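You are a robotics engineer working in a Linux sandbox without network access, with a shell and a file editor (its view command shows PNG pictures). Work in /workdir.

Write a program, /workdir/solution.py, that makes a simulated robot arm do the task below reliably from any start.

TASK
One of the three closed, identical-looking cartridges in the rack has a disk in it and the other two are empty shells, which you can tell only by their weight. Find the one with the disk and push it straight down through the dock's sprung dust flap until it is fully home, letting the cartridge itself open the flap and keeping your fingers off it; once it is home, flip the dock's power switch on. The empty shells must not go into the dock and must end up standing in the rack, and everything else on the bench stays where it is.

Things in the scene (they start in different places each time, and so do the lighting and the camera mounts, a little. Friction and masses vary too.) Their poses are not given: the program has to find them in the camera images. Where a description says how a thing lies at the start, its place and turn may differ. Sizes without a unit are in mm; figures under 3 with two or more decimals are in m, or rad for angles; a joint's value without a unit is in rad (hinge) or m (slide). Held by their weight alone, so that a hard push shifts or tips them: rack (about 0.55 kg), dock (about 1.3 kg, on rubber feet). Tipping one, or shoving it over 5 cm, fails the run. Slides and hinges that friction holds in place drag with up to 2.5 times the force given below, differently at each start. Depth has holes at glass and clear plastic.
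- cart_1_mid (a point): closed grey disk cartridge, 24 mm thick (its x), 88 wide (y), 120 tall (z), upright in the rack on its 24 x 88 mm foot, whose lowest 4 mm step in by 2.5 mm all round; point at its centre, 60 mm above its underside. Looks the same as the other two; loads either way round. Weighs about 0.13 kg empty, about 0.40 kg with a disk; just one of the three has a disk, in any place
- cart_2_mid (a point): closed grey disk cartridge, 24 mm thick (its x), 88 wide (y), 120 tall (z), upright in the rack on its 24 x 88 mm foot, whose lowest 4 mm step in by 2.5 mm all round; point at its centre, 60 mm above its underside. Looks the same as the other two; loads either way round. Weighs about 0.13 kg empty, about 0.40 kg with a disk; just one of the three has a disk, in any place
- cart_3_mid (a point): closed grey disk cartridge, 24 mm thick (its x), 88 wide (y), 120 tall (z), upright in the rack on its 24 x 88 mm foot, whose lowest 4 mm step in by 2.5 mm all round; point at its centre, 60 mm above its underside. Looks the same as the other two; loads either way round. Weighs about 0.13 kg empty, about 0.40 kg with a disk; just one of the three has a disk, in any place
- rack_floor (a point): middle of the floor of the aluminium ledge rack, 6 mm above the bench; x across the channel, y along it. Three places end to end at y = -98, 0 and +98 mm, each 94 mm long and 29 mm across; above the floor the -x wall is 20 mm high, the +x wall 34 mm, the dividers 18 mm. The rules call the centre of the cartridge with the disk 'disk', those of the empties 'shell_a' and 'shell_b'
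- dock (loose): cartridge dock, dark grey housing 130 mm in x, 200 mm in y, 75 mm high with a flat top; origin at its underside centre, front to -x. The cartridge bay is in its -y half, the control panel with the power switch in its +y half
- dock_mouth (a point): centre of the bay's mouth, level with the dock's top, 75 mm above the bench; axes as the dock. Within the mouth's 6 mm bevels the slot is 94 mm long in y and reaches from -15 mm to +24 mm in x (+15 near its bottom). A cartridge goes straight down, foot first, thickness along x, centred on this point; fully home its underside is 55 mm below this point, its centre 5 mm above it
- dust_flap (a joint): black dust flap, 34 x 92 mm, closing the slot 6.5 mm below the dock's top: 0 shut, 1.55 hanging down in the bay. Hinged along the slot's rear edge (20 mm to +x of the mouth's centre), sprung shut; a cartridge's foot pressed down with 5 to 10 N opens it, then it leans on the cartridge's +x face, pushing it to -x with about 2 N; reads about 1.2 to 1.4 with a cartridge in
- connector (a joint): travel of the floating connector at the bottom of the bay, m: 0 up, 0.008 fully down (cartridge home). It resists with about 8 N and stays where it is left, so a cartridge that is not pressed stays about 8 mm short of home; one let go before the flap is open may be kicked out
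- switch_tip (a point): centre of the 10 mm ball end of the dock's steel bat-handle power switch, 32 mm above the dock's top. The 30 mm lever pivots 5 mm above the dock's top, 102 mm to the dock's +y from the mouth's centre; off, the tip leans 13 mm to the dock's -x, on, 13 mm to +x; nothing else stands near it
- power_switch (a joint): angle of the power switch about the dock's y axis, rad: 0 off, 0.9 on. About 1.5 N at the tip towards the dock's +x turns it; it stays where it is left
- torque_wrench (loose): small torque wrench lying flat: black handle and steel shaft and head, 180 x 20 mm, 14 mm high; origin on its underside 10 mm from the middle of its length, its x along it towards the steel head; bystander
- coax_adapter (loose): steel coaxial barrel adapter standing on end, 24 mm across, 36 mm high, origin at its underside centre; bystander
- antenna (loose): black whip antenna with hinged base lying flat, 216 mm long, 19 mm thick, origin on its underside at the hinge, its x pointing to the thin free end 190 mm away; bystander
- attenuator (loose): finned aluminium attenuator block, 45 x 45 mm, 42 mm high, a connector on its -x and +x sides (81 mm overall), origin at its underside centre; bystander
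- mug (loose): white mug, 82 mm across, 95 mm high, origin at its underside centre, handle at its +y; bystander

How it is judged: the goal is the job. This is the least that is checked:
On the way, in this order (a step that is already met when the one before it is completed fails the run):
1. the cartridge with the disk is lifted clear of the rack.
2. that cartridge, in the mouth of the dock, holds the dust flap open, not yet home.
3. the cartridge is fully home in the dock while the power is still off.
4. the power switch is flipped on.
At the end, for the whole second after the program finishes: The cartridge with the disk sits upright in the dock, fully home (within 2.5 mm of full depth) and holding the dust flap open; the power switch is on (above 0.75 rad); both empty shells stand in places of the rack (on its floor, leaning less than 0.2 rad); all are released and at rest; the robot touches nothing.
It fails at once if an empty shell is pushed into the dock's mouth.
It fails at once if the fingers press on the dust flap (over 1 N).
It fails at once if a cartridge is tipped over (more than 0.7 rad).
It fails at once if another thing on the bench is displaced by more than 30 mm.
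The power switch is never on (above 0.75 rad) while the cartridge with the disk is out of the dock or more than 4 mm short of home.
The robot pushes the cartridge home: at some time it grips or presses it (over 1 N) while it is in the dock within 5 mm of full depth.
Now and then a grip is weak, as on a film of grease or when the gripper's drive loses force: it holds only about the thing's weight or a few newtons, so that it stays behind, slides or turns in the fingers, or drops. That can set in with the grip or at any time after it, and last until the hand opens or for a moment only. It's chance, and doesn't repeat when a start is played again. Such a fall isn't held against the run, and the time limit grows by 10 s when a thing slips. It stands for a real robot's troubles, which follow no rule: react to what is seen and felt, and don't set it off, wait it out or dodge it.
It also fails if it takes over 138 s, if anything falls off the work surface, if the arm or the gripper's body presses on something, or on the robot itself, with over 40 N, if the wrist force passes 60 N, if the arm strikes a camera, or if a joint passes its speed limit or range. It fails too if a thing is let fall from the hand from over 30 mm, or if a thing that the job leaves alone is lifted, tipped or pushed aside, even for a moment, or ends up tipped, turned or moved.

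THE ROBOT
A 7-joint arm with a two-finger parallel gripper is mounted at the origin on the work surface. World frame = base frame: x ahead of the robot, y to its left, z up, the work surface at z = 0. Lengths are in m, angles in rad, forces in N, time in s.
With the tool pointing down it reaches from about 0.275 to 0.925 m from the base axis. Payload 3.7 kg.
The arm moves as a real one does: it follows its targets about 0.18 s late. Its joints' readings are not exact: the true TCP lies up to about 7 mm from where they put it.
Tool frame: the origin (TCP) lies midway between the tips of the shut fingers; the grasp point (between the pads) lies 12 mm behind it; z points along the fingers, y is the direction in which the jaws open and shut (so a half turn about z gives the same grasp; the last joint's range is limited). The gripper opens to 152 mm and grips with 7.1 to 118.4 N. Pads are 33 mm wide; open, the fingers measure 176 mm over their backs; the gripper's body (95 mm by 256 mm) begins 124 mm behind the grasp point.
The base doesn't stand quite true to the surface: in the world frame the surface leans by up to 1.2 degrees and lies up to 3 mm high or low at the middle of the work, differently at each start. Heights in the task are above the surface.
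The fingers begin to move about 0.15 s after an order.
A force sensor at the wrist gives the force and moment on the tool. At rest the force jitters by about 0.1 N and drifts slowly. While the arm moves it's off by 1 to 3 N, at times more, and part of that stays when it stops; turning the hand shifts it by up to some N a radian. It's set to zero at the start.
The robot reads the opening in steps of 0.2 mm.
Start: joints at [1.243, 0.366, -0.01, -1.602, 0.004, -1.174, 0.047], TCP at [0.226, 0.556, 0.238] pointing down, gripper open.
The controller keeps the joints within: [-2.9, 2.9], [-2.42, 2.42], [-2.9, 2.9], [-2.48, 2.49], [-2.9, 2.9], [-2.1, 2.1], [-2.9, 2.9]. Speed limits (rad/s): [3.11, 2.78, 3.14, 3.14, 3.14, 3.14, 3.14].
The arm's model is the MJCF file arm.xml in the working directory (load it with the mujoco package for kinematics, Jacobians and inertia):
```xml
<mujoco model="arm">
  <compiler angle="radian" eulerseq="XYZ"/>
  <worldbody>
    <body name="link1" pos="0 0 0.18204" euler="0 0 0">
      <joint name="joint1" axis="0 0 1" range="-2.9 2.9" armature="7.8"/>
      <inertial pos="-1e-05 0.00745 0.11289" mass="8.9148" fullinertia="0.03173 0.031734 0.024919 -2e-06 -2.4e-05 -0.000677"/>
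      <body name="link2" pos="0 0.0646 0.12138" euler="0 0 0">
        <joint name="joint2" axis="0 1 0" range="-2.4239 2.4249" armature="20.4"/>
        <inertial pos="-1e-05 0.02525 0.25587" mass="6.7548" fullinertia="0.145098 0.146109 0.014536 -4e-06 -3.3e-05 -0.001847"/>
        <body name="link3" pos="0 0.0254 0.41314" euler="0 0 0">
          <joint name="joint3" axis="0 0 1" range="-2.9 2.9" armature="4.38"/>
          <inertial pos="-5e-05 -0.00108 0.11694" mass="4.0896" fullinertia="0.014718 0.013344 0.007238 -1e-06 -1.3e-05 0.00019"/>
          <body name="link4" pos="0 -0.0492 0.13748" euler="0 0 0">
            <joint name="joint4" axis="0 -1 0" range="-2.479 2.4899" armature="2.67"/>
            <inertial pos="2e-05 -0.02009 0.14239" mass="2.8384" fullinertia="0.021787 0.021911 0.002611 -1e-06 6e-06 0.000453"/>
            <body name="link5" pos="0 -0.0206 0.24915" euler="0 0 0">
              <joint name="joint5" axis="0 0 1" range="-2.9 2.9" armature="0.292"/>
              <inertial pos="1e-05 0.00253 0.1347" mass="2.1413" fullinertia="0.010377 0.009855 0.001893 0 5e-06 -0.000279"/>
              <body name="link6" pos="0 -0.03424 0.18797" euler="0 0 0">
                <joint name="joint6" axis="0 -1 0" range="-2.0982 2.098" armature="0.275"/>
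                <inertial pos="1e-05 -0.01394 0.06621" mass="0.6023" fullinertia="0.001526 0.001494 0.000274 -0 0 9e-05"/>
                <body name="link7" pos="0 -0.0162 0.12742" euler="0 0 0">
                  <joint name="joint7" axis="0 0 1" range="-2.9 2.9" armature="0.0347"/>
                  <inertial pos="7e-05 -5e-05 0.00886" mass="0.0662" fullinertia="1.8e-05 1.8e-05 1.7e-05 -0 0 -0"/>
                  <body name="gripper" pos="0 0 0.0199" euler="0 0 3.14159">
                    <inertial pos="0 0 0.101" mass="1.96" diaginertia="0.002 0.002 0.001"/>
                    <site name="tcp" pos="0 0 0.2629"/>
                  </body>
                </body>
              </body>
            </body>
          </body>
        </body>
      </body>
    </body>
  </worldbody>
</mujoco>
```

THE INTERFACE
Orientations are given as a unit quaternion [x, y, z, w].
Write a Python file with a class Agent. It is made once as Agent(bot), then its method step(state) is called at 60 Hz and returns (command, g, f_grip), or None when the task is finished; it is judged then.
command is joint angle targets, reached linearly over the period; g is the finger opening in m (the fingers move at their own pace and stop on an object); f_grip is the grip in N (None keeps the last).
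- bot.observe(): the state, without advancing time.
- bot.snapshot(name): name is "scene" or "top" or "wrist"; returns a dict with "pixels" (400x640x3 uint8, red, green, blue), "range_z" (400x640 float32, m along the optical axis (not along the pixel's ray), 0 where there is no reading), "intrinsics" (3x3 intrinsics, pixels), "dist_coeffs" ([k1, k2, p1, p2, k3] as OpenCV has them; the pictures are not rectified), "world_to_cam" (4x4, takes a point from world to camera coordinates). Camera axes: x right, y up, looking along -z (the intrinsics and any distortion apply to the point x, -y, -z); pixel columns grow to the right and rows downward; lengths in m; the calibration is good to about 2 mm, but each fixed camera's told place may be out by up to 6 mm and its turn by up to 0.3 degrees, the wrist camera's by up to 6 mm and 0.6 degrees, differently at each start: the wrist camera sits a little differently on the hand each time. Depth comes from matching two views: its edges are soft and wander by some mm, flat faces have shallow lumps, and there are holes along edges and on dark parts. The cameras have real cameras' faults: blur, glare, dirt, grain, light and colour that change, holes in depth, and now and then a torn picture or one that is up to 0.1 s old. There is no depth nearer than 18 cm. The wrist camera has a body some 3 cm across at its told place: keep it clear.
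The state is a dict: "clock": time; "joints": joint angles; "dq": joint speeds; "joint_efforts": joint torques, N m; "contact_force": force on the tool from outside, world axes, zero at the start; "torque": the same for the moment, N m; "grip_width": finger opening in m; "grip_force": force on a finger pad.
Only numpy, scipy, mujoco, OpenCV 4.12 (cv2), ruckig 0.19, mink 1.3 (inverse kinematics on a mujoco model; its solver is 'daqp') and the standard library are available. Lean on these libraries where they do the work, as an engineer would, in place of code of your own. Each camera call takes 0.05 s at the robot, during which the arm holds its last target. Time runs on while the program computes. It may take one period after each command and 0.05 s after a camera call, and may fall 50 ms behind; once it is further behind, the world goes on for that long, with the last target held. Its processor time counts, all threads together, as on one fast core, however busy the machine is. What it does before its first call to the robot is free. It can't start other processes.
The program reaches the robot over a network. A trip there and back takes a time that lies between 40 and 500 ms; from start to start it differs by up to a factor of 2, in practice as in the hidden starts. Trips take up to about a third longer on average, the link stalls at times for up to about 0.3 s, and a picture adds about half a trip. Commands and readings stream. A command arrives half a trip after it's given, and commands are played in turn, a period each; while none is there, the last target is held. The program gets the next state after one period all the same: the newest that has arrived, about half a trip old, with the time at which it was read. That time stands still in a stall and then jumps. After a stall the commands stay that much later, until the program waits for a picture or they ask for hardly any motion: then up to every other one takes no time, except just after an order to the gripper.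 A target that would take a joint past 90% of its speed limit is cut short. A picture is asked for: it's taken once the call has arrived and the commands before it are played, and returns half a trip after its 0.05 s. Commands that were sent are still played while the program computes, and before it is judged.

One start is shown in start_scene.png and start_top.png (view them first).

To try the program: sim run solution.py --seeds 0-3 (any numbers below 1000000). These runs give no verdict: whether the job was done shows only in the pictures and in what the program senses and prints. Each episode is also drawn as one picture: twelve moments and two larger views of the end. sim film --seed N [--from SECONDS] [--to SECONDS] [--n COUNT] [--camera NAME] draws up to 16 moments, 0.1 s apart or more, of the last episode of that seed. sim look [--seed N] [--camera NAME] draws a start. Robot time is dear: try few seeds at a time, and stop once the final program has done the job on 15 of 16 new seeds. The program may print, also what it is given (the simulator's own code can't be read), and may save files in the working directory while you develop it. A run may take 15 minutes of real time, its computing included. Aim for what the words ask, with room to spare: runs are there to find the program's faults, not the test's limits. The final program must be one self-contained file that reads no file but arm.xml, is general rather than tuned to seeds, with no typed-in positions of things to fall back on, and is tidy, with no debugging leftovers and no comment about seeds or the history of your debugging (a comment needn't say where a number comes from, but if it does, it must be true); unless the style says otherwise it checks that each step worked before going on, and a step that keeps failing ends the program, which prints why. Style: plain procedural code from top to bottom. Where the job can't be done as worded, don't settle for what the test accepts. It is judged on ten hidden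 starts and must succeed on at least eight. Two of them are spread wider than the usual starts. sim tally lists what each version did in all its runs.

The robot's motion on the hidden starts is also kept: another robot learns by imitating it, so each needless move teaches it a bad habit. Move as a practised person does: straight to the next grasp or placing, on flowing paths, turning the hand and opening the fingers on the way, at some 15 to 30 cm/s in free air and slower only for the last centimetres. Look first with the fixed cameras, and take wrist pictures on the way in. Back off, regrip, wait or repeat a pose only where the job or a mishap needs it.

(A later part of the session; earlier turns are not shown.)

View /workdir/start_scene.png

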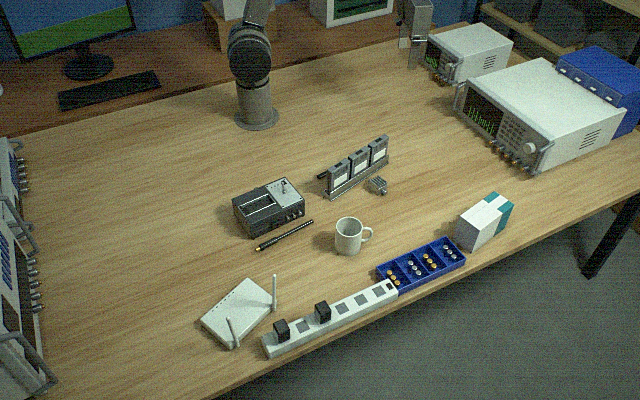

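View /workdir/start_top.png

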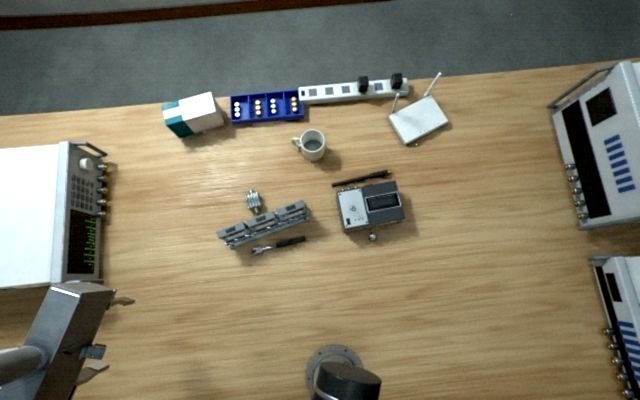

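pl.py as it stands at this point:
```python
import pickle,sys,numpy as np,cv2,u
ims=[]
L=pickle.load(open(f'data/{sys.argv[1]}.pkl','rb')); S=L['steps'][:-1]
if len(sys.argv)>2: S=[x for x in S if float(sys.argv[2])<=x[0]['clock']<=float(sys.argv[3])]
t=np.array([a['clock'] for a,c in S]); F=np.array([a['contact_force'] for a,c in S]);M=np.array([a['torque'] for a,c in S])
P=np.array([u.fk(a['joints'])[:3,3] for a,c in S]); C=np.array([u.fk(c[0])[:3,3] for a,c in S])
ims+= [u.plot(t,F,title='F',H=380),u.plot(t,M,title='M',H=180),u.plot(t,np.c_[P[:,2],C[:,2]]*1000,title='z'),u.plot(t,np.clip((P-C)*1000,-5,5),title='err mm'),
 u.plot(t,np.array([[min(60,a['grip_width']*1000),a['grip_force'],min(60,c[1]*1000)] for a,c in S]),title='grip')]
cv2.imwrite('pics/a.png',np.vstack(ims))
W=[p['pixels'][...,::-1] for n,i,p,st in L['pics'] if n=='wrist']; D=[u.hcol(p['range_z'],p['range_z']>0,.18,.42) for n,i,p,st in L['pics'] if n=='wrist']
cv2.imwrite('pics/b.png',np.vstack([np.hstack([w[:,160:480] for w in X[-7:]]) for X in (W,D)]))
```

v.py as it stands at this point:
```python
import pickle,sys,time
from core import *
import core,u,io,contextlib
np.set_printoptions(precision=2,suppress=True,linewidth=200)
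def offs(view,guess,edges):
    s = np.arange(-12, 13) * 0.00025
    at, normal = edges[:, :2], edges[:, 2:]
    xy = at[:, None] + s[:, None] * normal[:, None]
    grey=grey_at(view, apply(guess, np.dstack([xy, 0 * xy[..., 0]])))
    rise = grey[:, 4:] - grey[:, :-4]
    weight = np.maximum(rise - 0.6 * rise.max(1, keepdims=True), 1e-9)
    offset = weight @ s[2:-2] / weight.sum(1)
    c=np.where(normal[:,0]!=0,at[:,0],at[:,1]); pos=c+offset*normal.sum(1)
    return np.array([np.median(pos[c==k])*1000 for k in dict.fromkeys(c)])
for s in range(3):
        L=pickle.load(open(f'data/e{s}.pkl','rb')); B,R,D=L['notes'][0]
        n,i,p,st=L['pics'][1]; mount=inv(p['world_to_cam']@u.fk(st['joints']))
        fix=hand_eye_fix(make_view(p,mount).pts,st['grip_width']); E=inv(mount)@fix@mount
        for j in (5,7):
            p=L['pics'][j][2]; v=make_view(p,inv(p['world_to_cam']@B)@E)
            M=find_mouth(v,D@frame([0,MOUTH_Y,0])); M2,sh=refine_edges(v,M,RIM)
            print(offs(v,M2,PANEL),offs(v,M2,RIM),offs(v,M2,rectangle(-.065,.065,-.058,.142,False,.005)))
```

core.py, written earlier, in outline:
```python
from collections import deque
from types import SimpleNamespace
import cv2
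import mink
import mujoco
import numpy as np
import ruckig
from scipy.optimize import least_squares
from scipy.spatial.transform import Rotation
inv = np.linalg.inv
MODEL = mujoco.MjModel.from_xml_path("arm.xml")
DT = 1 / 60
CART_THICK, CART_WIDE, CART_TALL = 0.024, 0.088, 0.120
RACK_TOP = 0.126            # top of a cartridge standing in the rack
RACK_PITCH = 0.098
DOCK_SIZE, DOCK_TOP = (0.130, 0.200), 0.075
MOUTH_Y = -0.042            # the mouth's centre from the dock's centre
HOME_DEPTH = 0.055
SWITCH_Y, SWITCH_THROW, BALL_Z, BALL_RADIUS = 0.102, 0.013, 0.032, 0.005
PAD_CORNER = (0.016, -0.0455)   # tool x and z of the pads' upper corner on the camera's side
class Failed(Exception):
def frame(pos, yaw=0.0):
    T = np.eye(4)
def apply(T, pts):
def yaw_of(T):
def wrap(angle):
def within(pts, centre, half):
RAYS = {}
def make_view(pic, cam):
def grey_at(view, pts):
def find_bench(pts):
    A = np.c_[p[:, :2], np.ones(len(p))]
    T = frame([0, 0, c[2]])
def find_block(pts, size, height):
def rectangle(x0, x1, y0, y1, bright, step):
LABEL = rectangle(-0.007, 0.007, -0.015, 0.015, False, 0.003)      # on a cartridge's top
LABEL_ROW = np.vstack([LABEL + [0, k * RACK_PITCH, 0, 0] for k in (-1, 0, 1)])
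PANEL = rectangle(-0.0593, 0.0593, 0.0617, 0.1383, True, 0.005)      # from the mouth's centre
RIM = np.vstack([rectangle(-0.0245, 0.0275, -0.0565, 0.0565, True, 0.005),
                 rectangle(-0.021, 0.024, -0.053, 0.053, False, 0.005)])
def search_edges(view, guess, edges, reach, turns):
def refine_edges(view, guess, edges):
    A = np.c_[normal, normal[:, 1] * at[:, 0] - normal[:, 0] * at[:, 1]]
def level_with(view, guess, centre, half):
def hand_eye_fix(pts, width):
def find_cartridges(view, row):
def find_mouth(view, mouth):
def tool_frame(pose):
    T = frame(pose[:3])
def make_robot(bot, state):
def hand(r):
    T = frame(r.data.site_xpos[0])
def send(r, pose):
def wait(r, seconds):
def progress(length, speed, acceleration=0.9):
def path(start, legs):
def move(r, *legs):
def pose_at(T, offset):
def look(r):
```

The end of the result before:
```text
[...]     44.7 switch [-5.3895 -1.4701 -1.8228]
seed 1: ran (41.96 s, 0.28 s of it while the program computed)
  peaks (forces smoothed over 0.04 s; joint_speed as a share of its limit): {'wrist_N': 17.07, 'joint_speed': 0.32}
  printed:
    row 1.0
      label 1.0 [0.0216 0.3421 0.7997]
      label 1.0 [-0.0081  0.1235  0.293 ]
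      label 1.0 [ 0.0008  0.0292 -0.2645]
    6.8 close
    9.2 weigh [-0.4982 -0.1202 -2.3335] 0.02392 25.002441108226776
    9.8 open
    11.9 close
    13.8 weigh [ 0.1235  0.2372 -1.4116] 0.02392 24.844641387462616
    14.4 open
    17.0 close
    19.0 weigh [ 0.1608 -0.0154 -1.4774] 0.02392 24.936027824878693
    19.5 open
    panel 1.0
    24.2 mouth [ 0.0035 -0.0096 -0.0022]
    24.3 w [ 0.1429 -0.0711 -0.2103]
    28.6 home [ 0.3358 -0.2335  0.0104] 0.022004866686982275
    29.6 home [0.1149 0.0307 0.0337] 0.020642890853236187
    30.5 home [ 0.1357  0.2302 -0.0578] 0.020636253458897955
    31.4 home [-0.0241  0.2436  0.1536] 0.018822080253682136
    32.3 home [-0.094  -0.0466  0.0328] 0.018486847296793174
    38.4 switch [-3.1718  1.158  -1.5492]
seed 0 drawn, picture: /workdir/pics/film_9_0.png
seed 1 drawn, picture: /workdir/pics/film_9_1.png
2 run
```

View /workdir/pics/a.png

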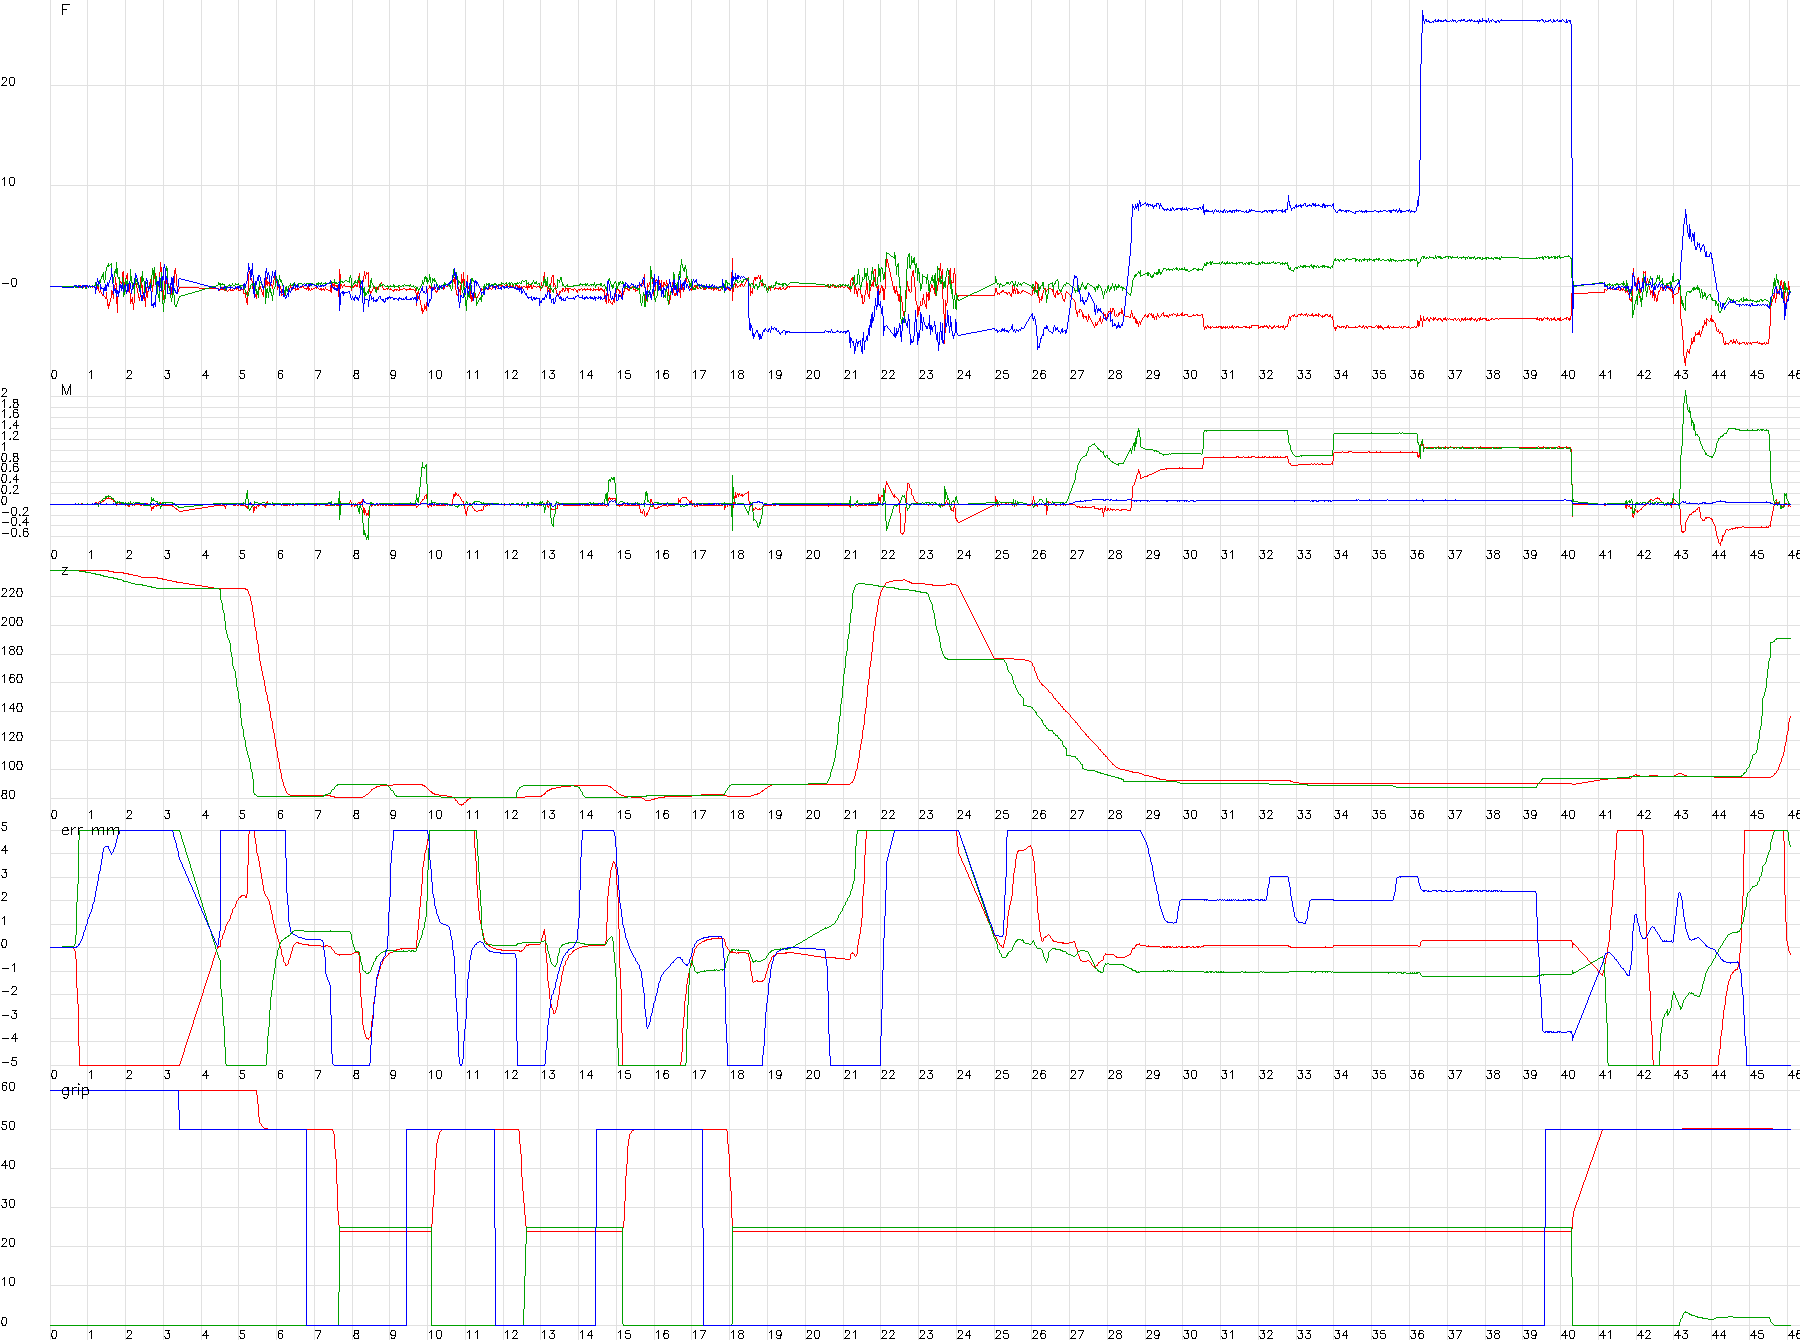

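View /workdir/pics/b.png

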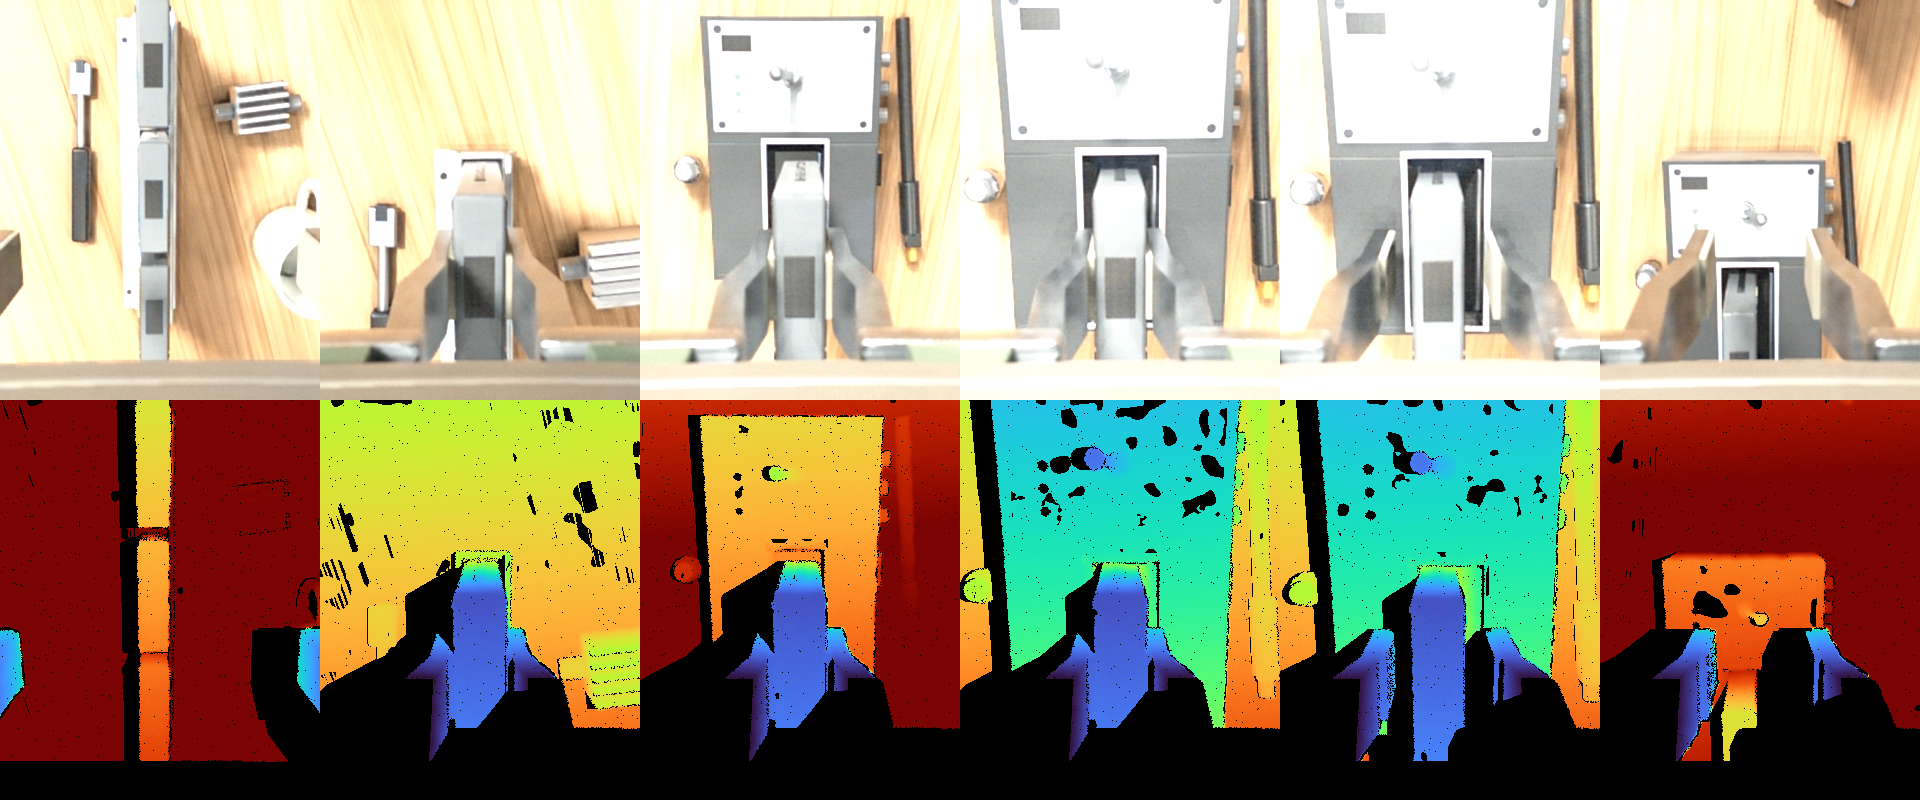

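```bash
cd /workdir; python pl.py f1 5 21; cat > v.py <<'E'
import pickle,sys,numpy as np,cv2,u
L=pickle.load(open('data/f0.pkl','rb')); S=L['steps'][:-1]
t=np.array([a['clock'] for a,c in S]); Q=np.array([a['joints'] for a,c in S]); C=np.array([c[0] for a,c in S]);E=np.array([a['joint_efforts'] for a,c in S])
ims=[]
k=(t>6.5)&(t<15.5)
for j in (0,1,3,5):
    ims.append(u.plot(t[k],np.c_[Q[k,j],C[k,j]]*1000,title=f'j{j+1}',H=300))
cv2.imwrite('pics/b.png',np.vstack(ims))
print(np.diff(t)[100:200].round(3))
E
python v.py
```

View /workdir/pics/a.png

View /workdir/pics/b.png

```text
[0.017 0.017 0.117 0.017 0.017 0.017 0.008 0.008 0.017 0.017 0.017 0.017
 0.017 0.017 0.017 0.017 0.017 0.025 0.017 0.017 0.017 0.017 0.017 0.017
 0.017 0.017 0.017 0.017 0.    0.    0.008 0.017 0.017 0.017 0.017 0.017
 0.017 0.017 0.017 0.017 0.017 0.    0.008 0.017 0.017 0.017 0.017 0.017
 0.017 0.017 0.017 0.017 0.067 0.017 0.017 0.017 0.017 0.017 0.017 0.017
 0.008 0.    0.    0.    0.017 0.017 0.017 0.017 0.017 0.017 0.017 1.017
 0.017 0.017 0.017 0.017 0.017 0.    0.    0.    0.    0.    0.017 0.017
 0.017 0.017 0.017 0.017 0.017 0.017 0.017 0.017 0.067 0.017 0.017 0.017
 0.017 0.017 0.017 0.042]
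```

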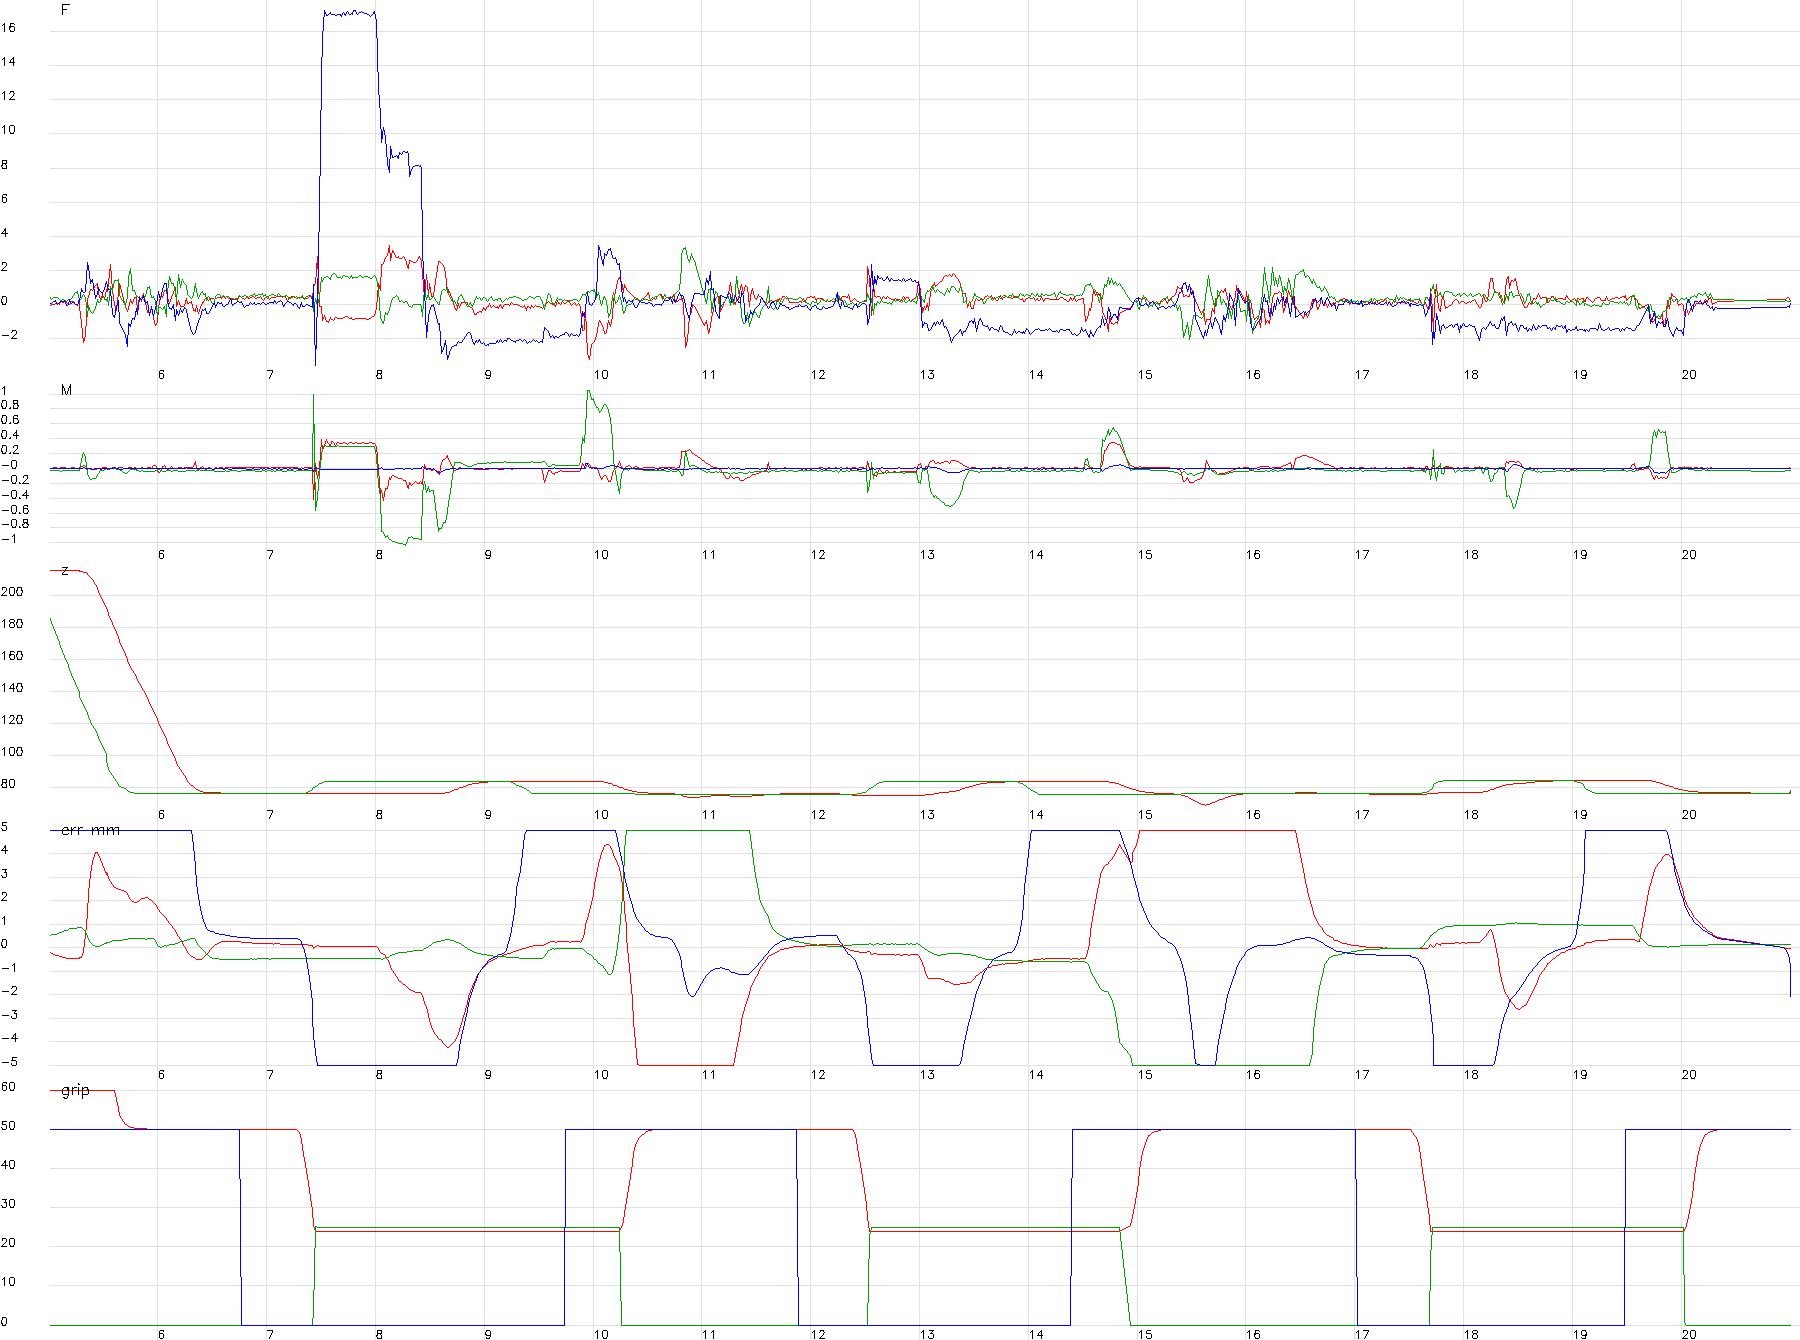

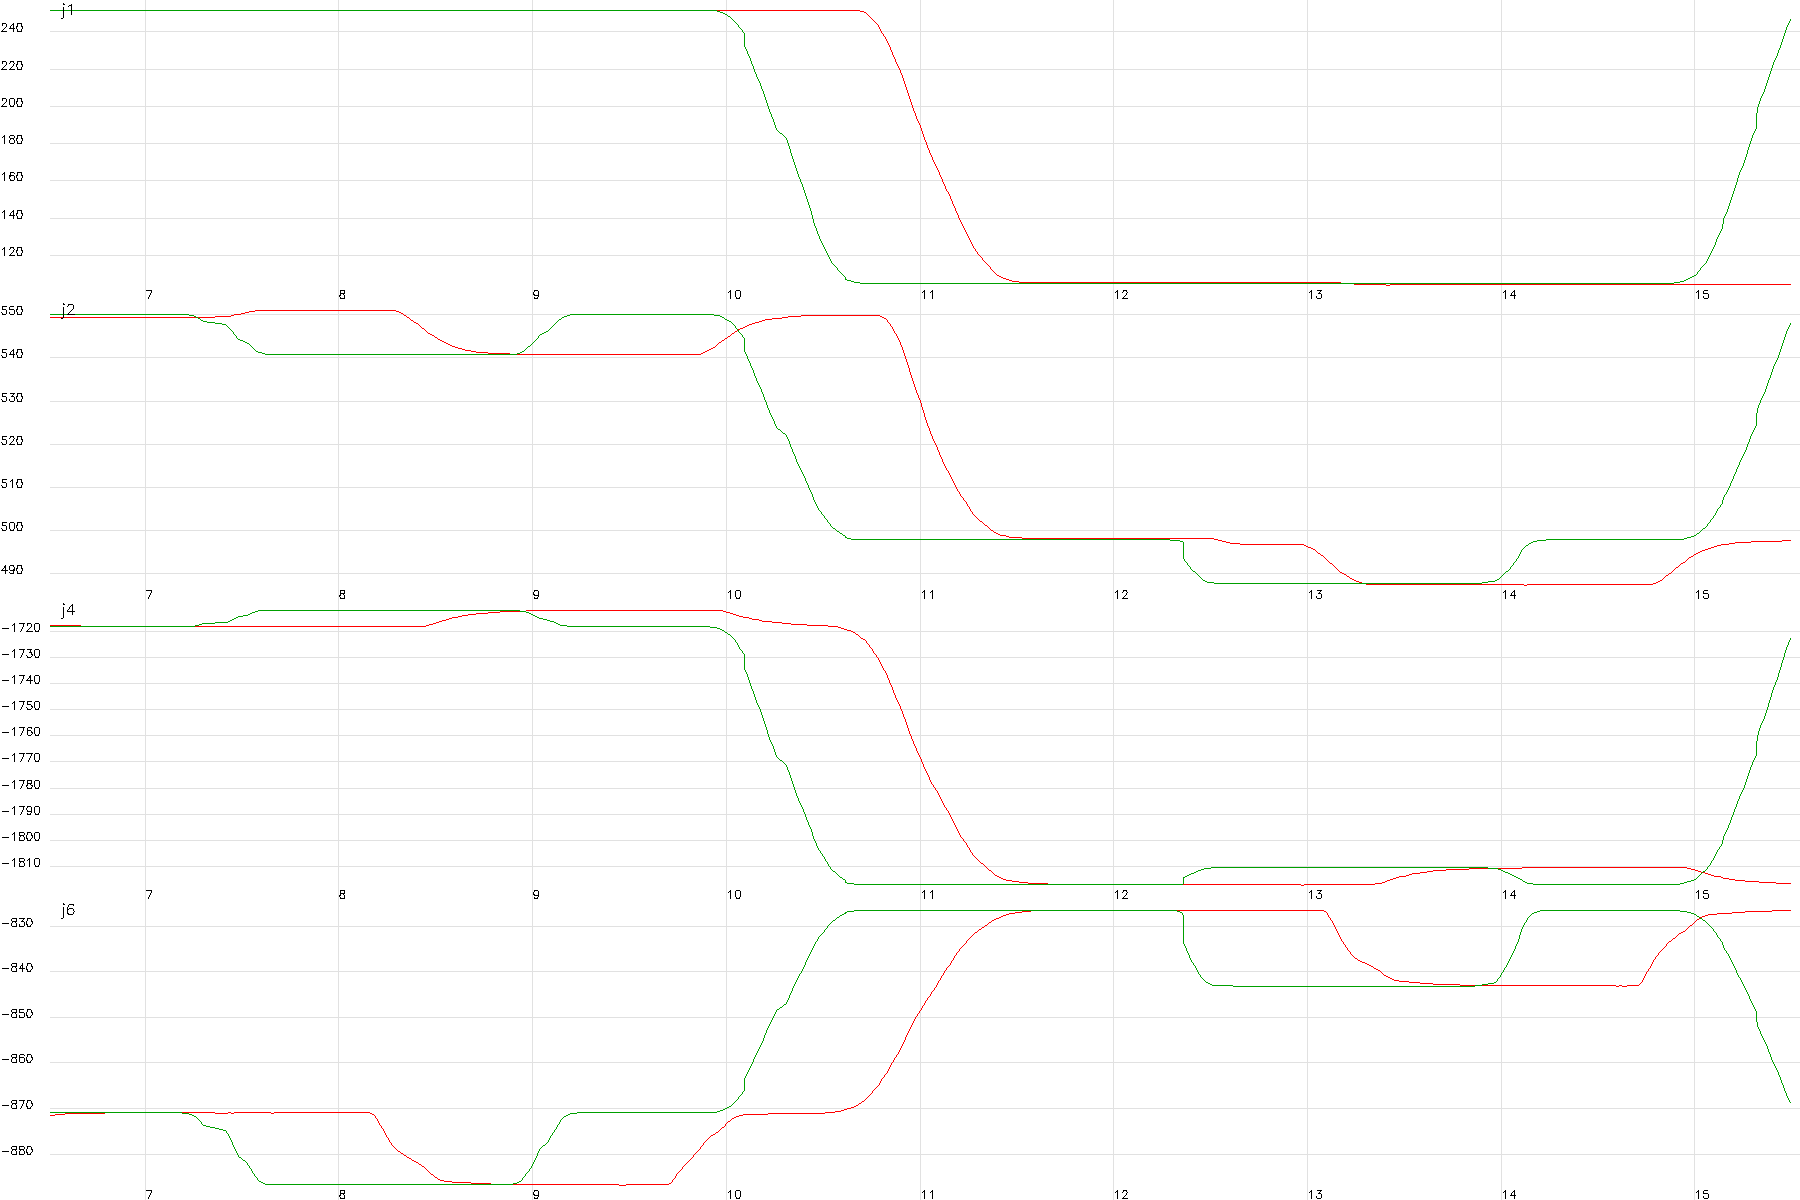

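```bash
cd /workdir; cat > v.py <<'E'
import pickle,sys,numpy as np,cv2,u
L=pickle.load(open('data/f1.pkl','rb')); S=L['steps'][:-1]
t=np.array([a['clock'] for a,c in S]); Q=np.array([a['joints'] for a,c in S]); C=np.array([c[0] for a,c in S]);E=np.array([a['joint_efforts'] for a,c in S])
ims=[]
k=(t>16)&(t<21)
for j in (1,3,5):
    ims.append(u.plot(t[k],np.c_[Q[k,j],C[k,j]]*1000,title=f'j{j+1}',H=250,yr=(Q[k,j][100]*1000-20,Q[k,j][100]*1000+20)))
    ims.append(u.plot(t[k],E[k,j],title=f'tau{j+1}',H=250))
cv2.imwrite('pics/b.png',np.vstack(ims))
E
python v.py
```

View /workdir/pics/b.png

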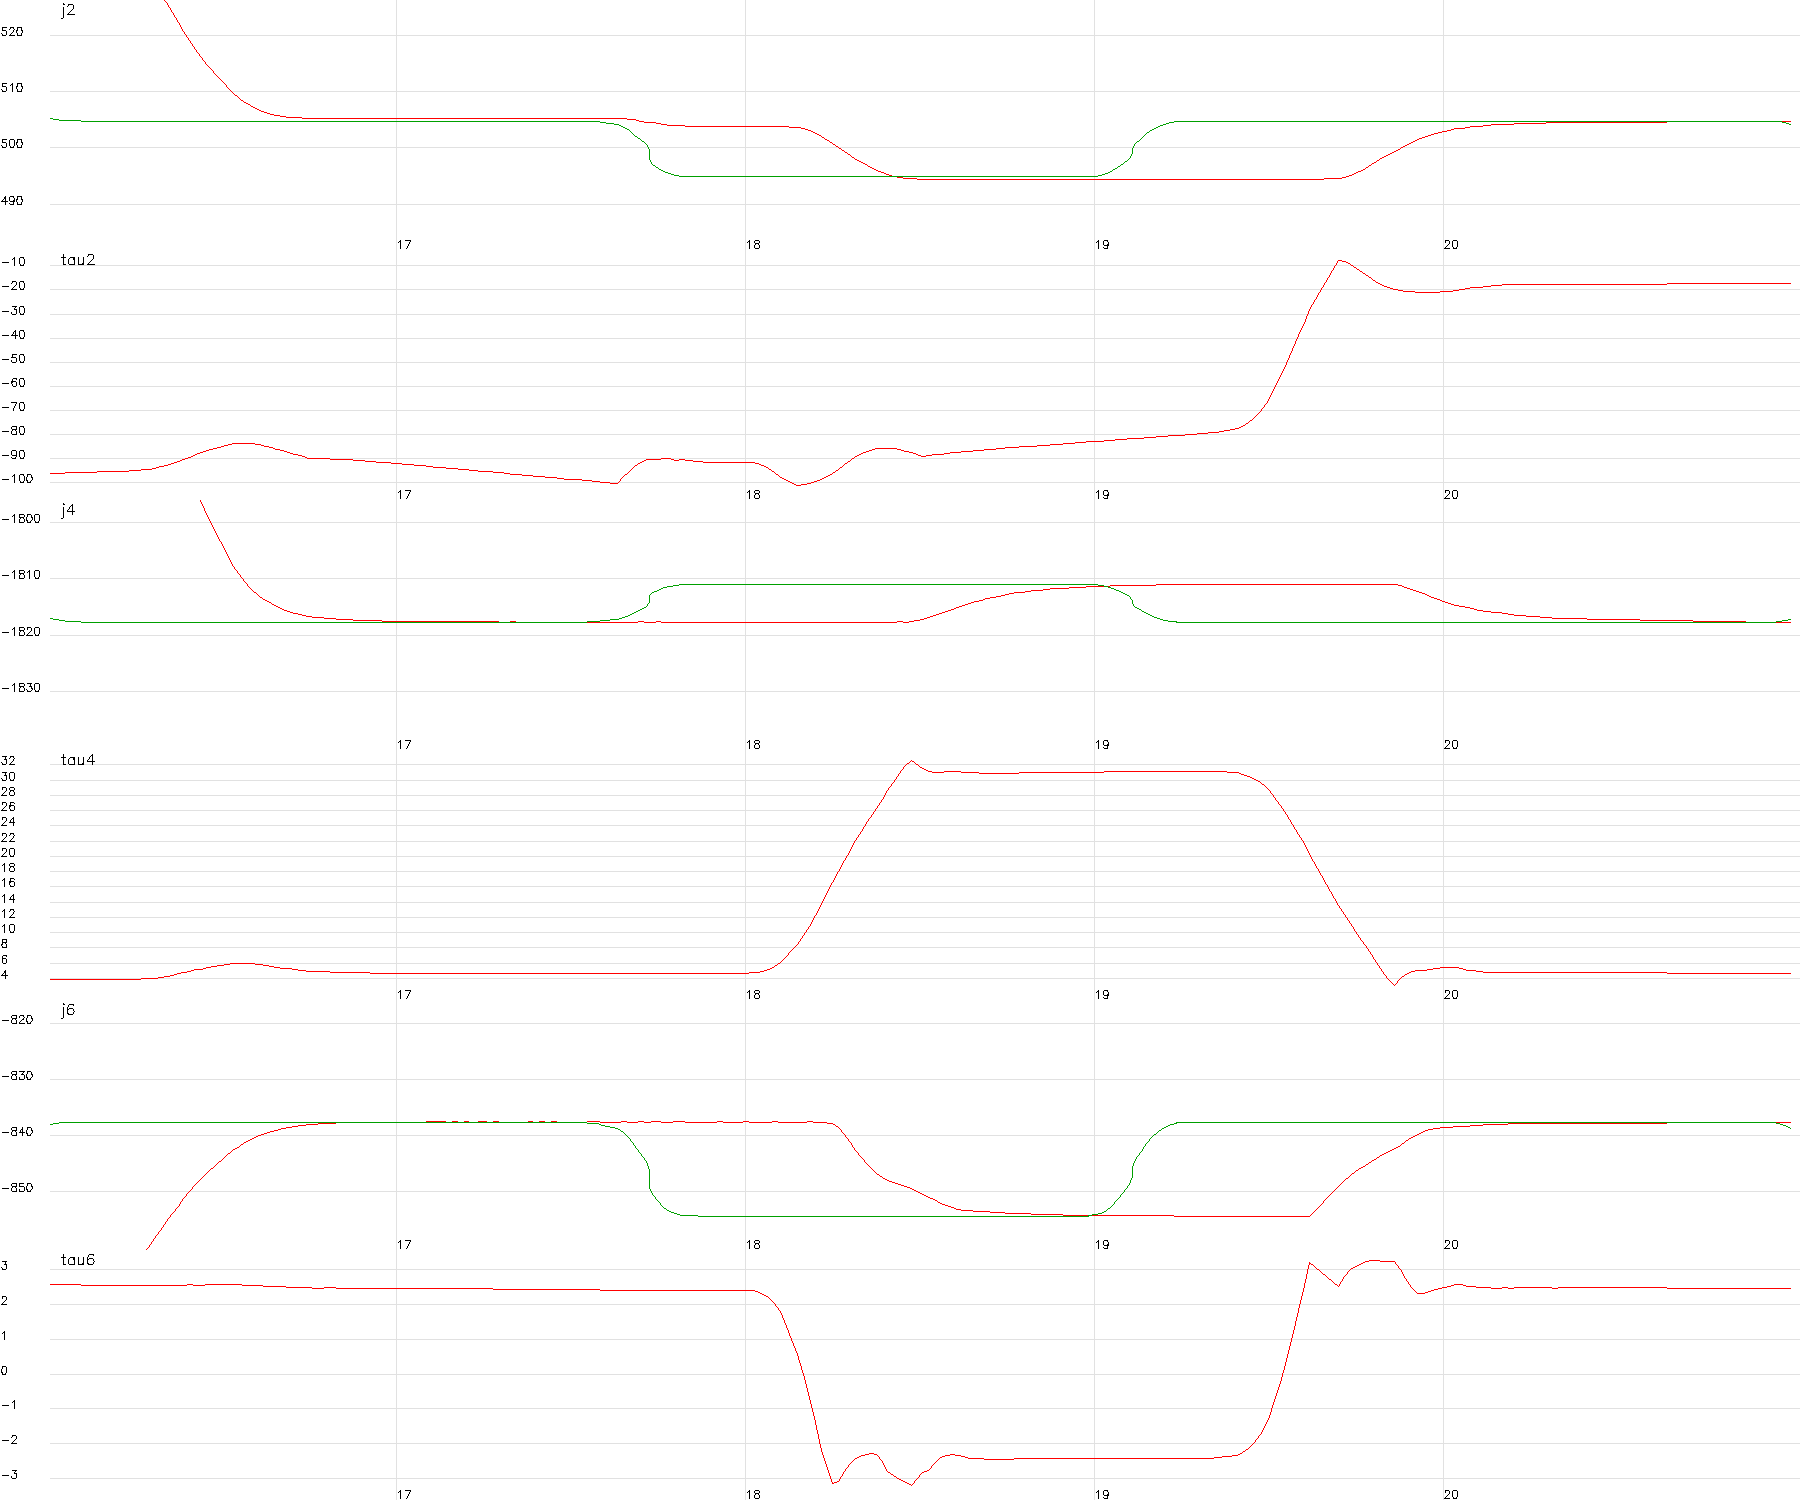

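```bash
cd /workdir; cat > v.py <<'E'
import pickle,sys,numpy as np,cv2,u
L=pickle.load(open('data/f0.pkl','rb')); S=L['steps'][:-1]
t=np.array([a['clock'] for a,c in S]); Q=np.array([a['joints'] for a,c in S]); C=np.array([c[0] for a,c in S]);E=np.array([a['joint_efforts'] for a,c in S])
F=np.array([a['contact_force'] for a,c in S])
ims=[]
k=(t>25)&(t<46)
ims.append(u.plot(t[k],F[k],title='F'))
ims.append(u.plot(t[k],np.clip((Q-C)[k][:,[0,1,3,5]]*1000,-6,6),title='err j1 j2 j4 j6'))
for j in (0,1,3,5):
    ims.append(u.plot(t[k],E[k,j],title=f'tau{j+1}',H=230))
cv2.imwrite('pics/b.png',np.vstack(ims))
from core import *
np.set_printoptions(precision=2,suppress=True)
for s in (0,1):
  L=pickle.load(open(f'data/f{s}.pkl','rb')); M=L['mouth']
  for n,i,p,st in L['pics'][-4:]:
    v=make_view(p,inv(p['world_to_cam']@L['bench'])@L['eye']); P=apply(inv(M),v.pts)
    d=np.median(within(P,[0,.09,0],[.05,.03,.01])[:,2]); c=within(P,[0,0,.1],[.008,.04,.09])[:,2]
    b=within(P,[0,.102,.034],[.025,.012,.008])
    print(s,d*1e3,(np.median(c)-d)*1e3 if len(c) else None,len(b),np.median(b,0)*1e3 if len(b) else None)
E
python v.py
```

View /workdir/pics/b.png

```text
0 0.2000686993013645 152.475781757073 152 [-10.14 101.59  36.31]
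0 0.5463981124979311 64.47307280154993 345 [-10.6  101.86  36.63]
0 0.5894469055162943 64.4599980494707 344 [-10.56 101.8   36.66]
0 0.3832576186247605 64.32548484693874 122 [ 13.3  102.41  35.16]
1 0.10735769900915848 None 170 [-10.4 102.3  35.7]
1 0.32480915596100335 None 354 [-10.29 102.07  36.19]
1 0.30461228910322324 None 326 [-10.42 102.04  36.14]
1 0.23471669988939237 None 114 [ 12.55 102.32  36.01]
```

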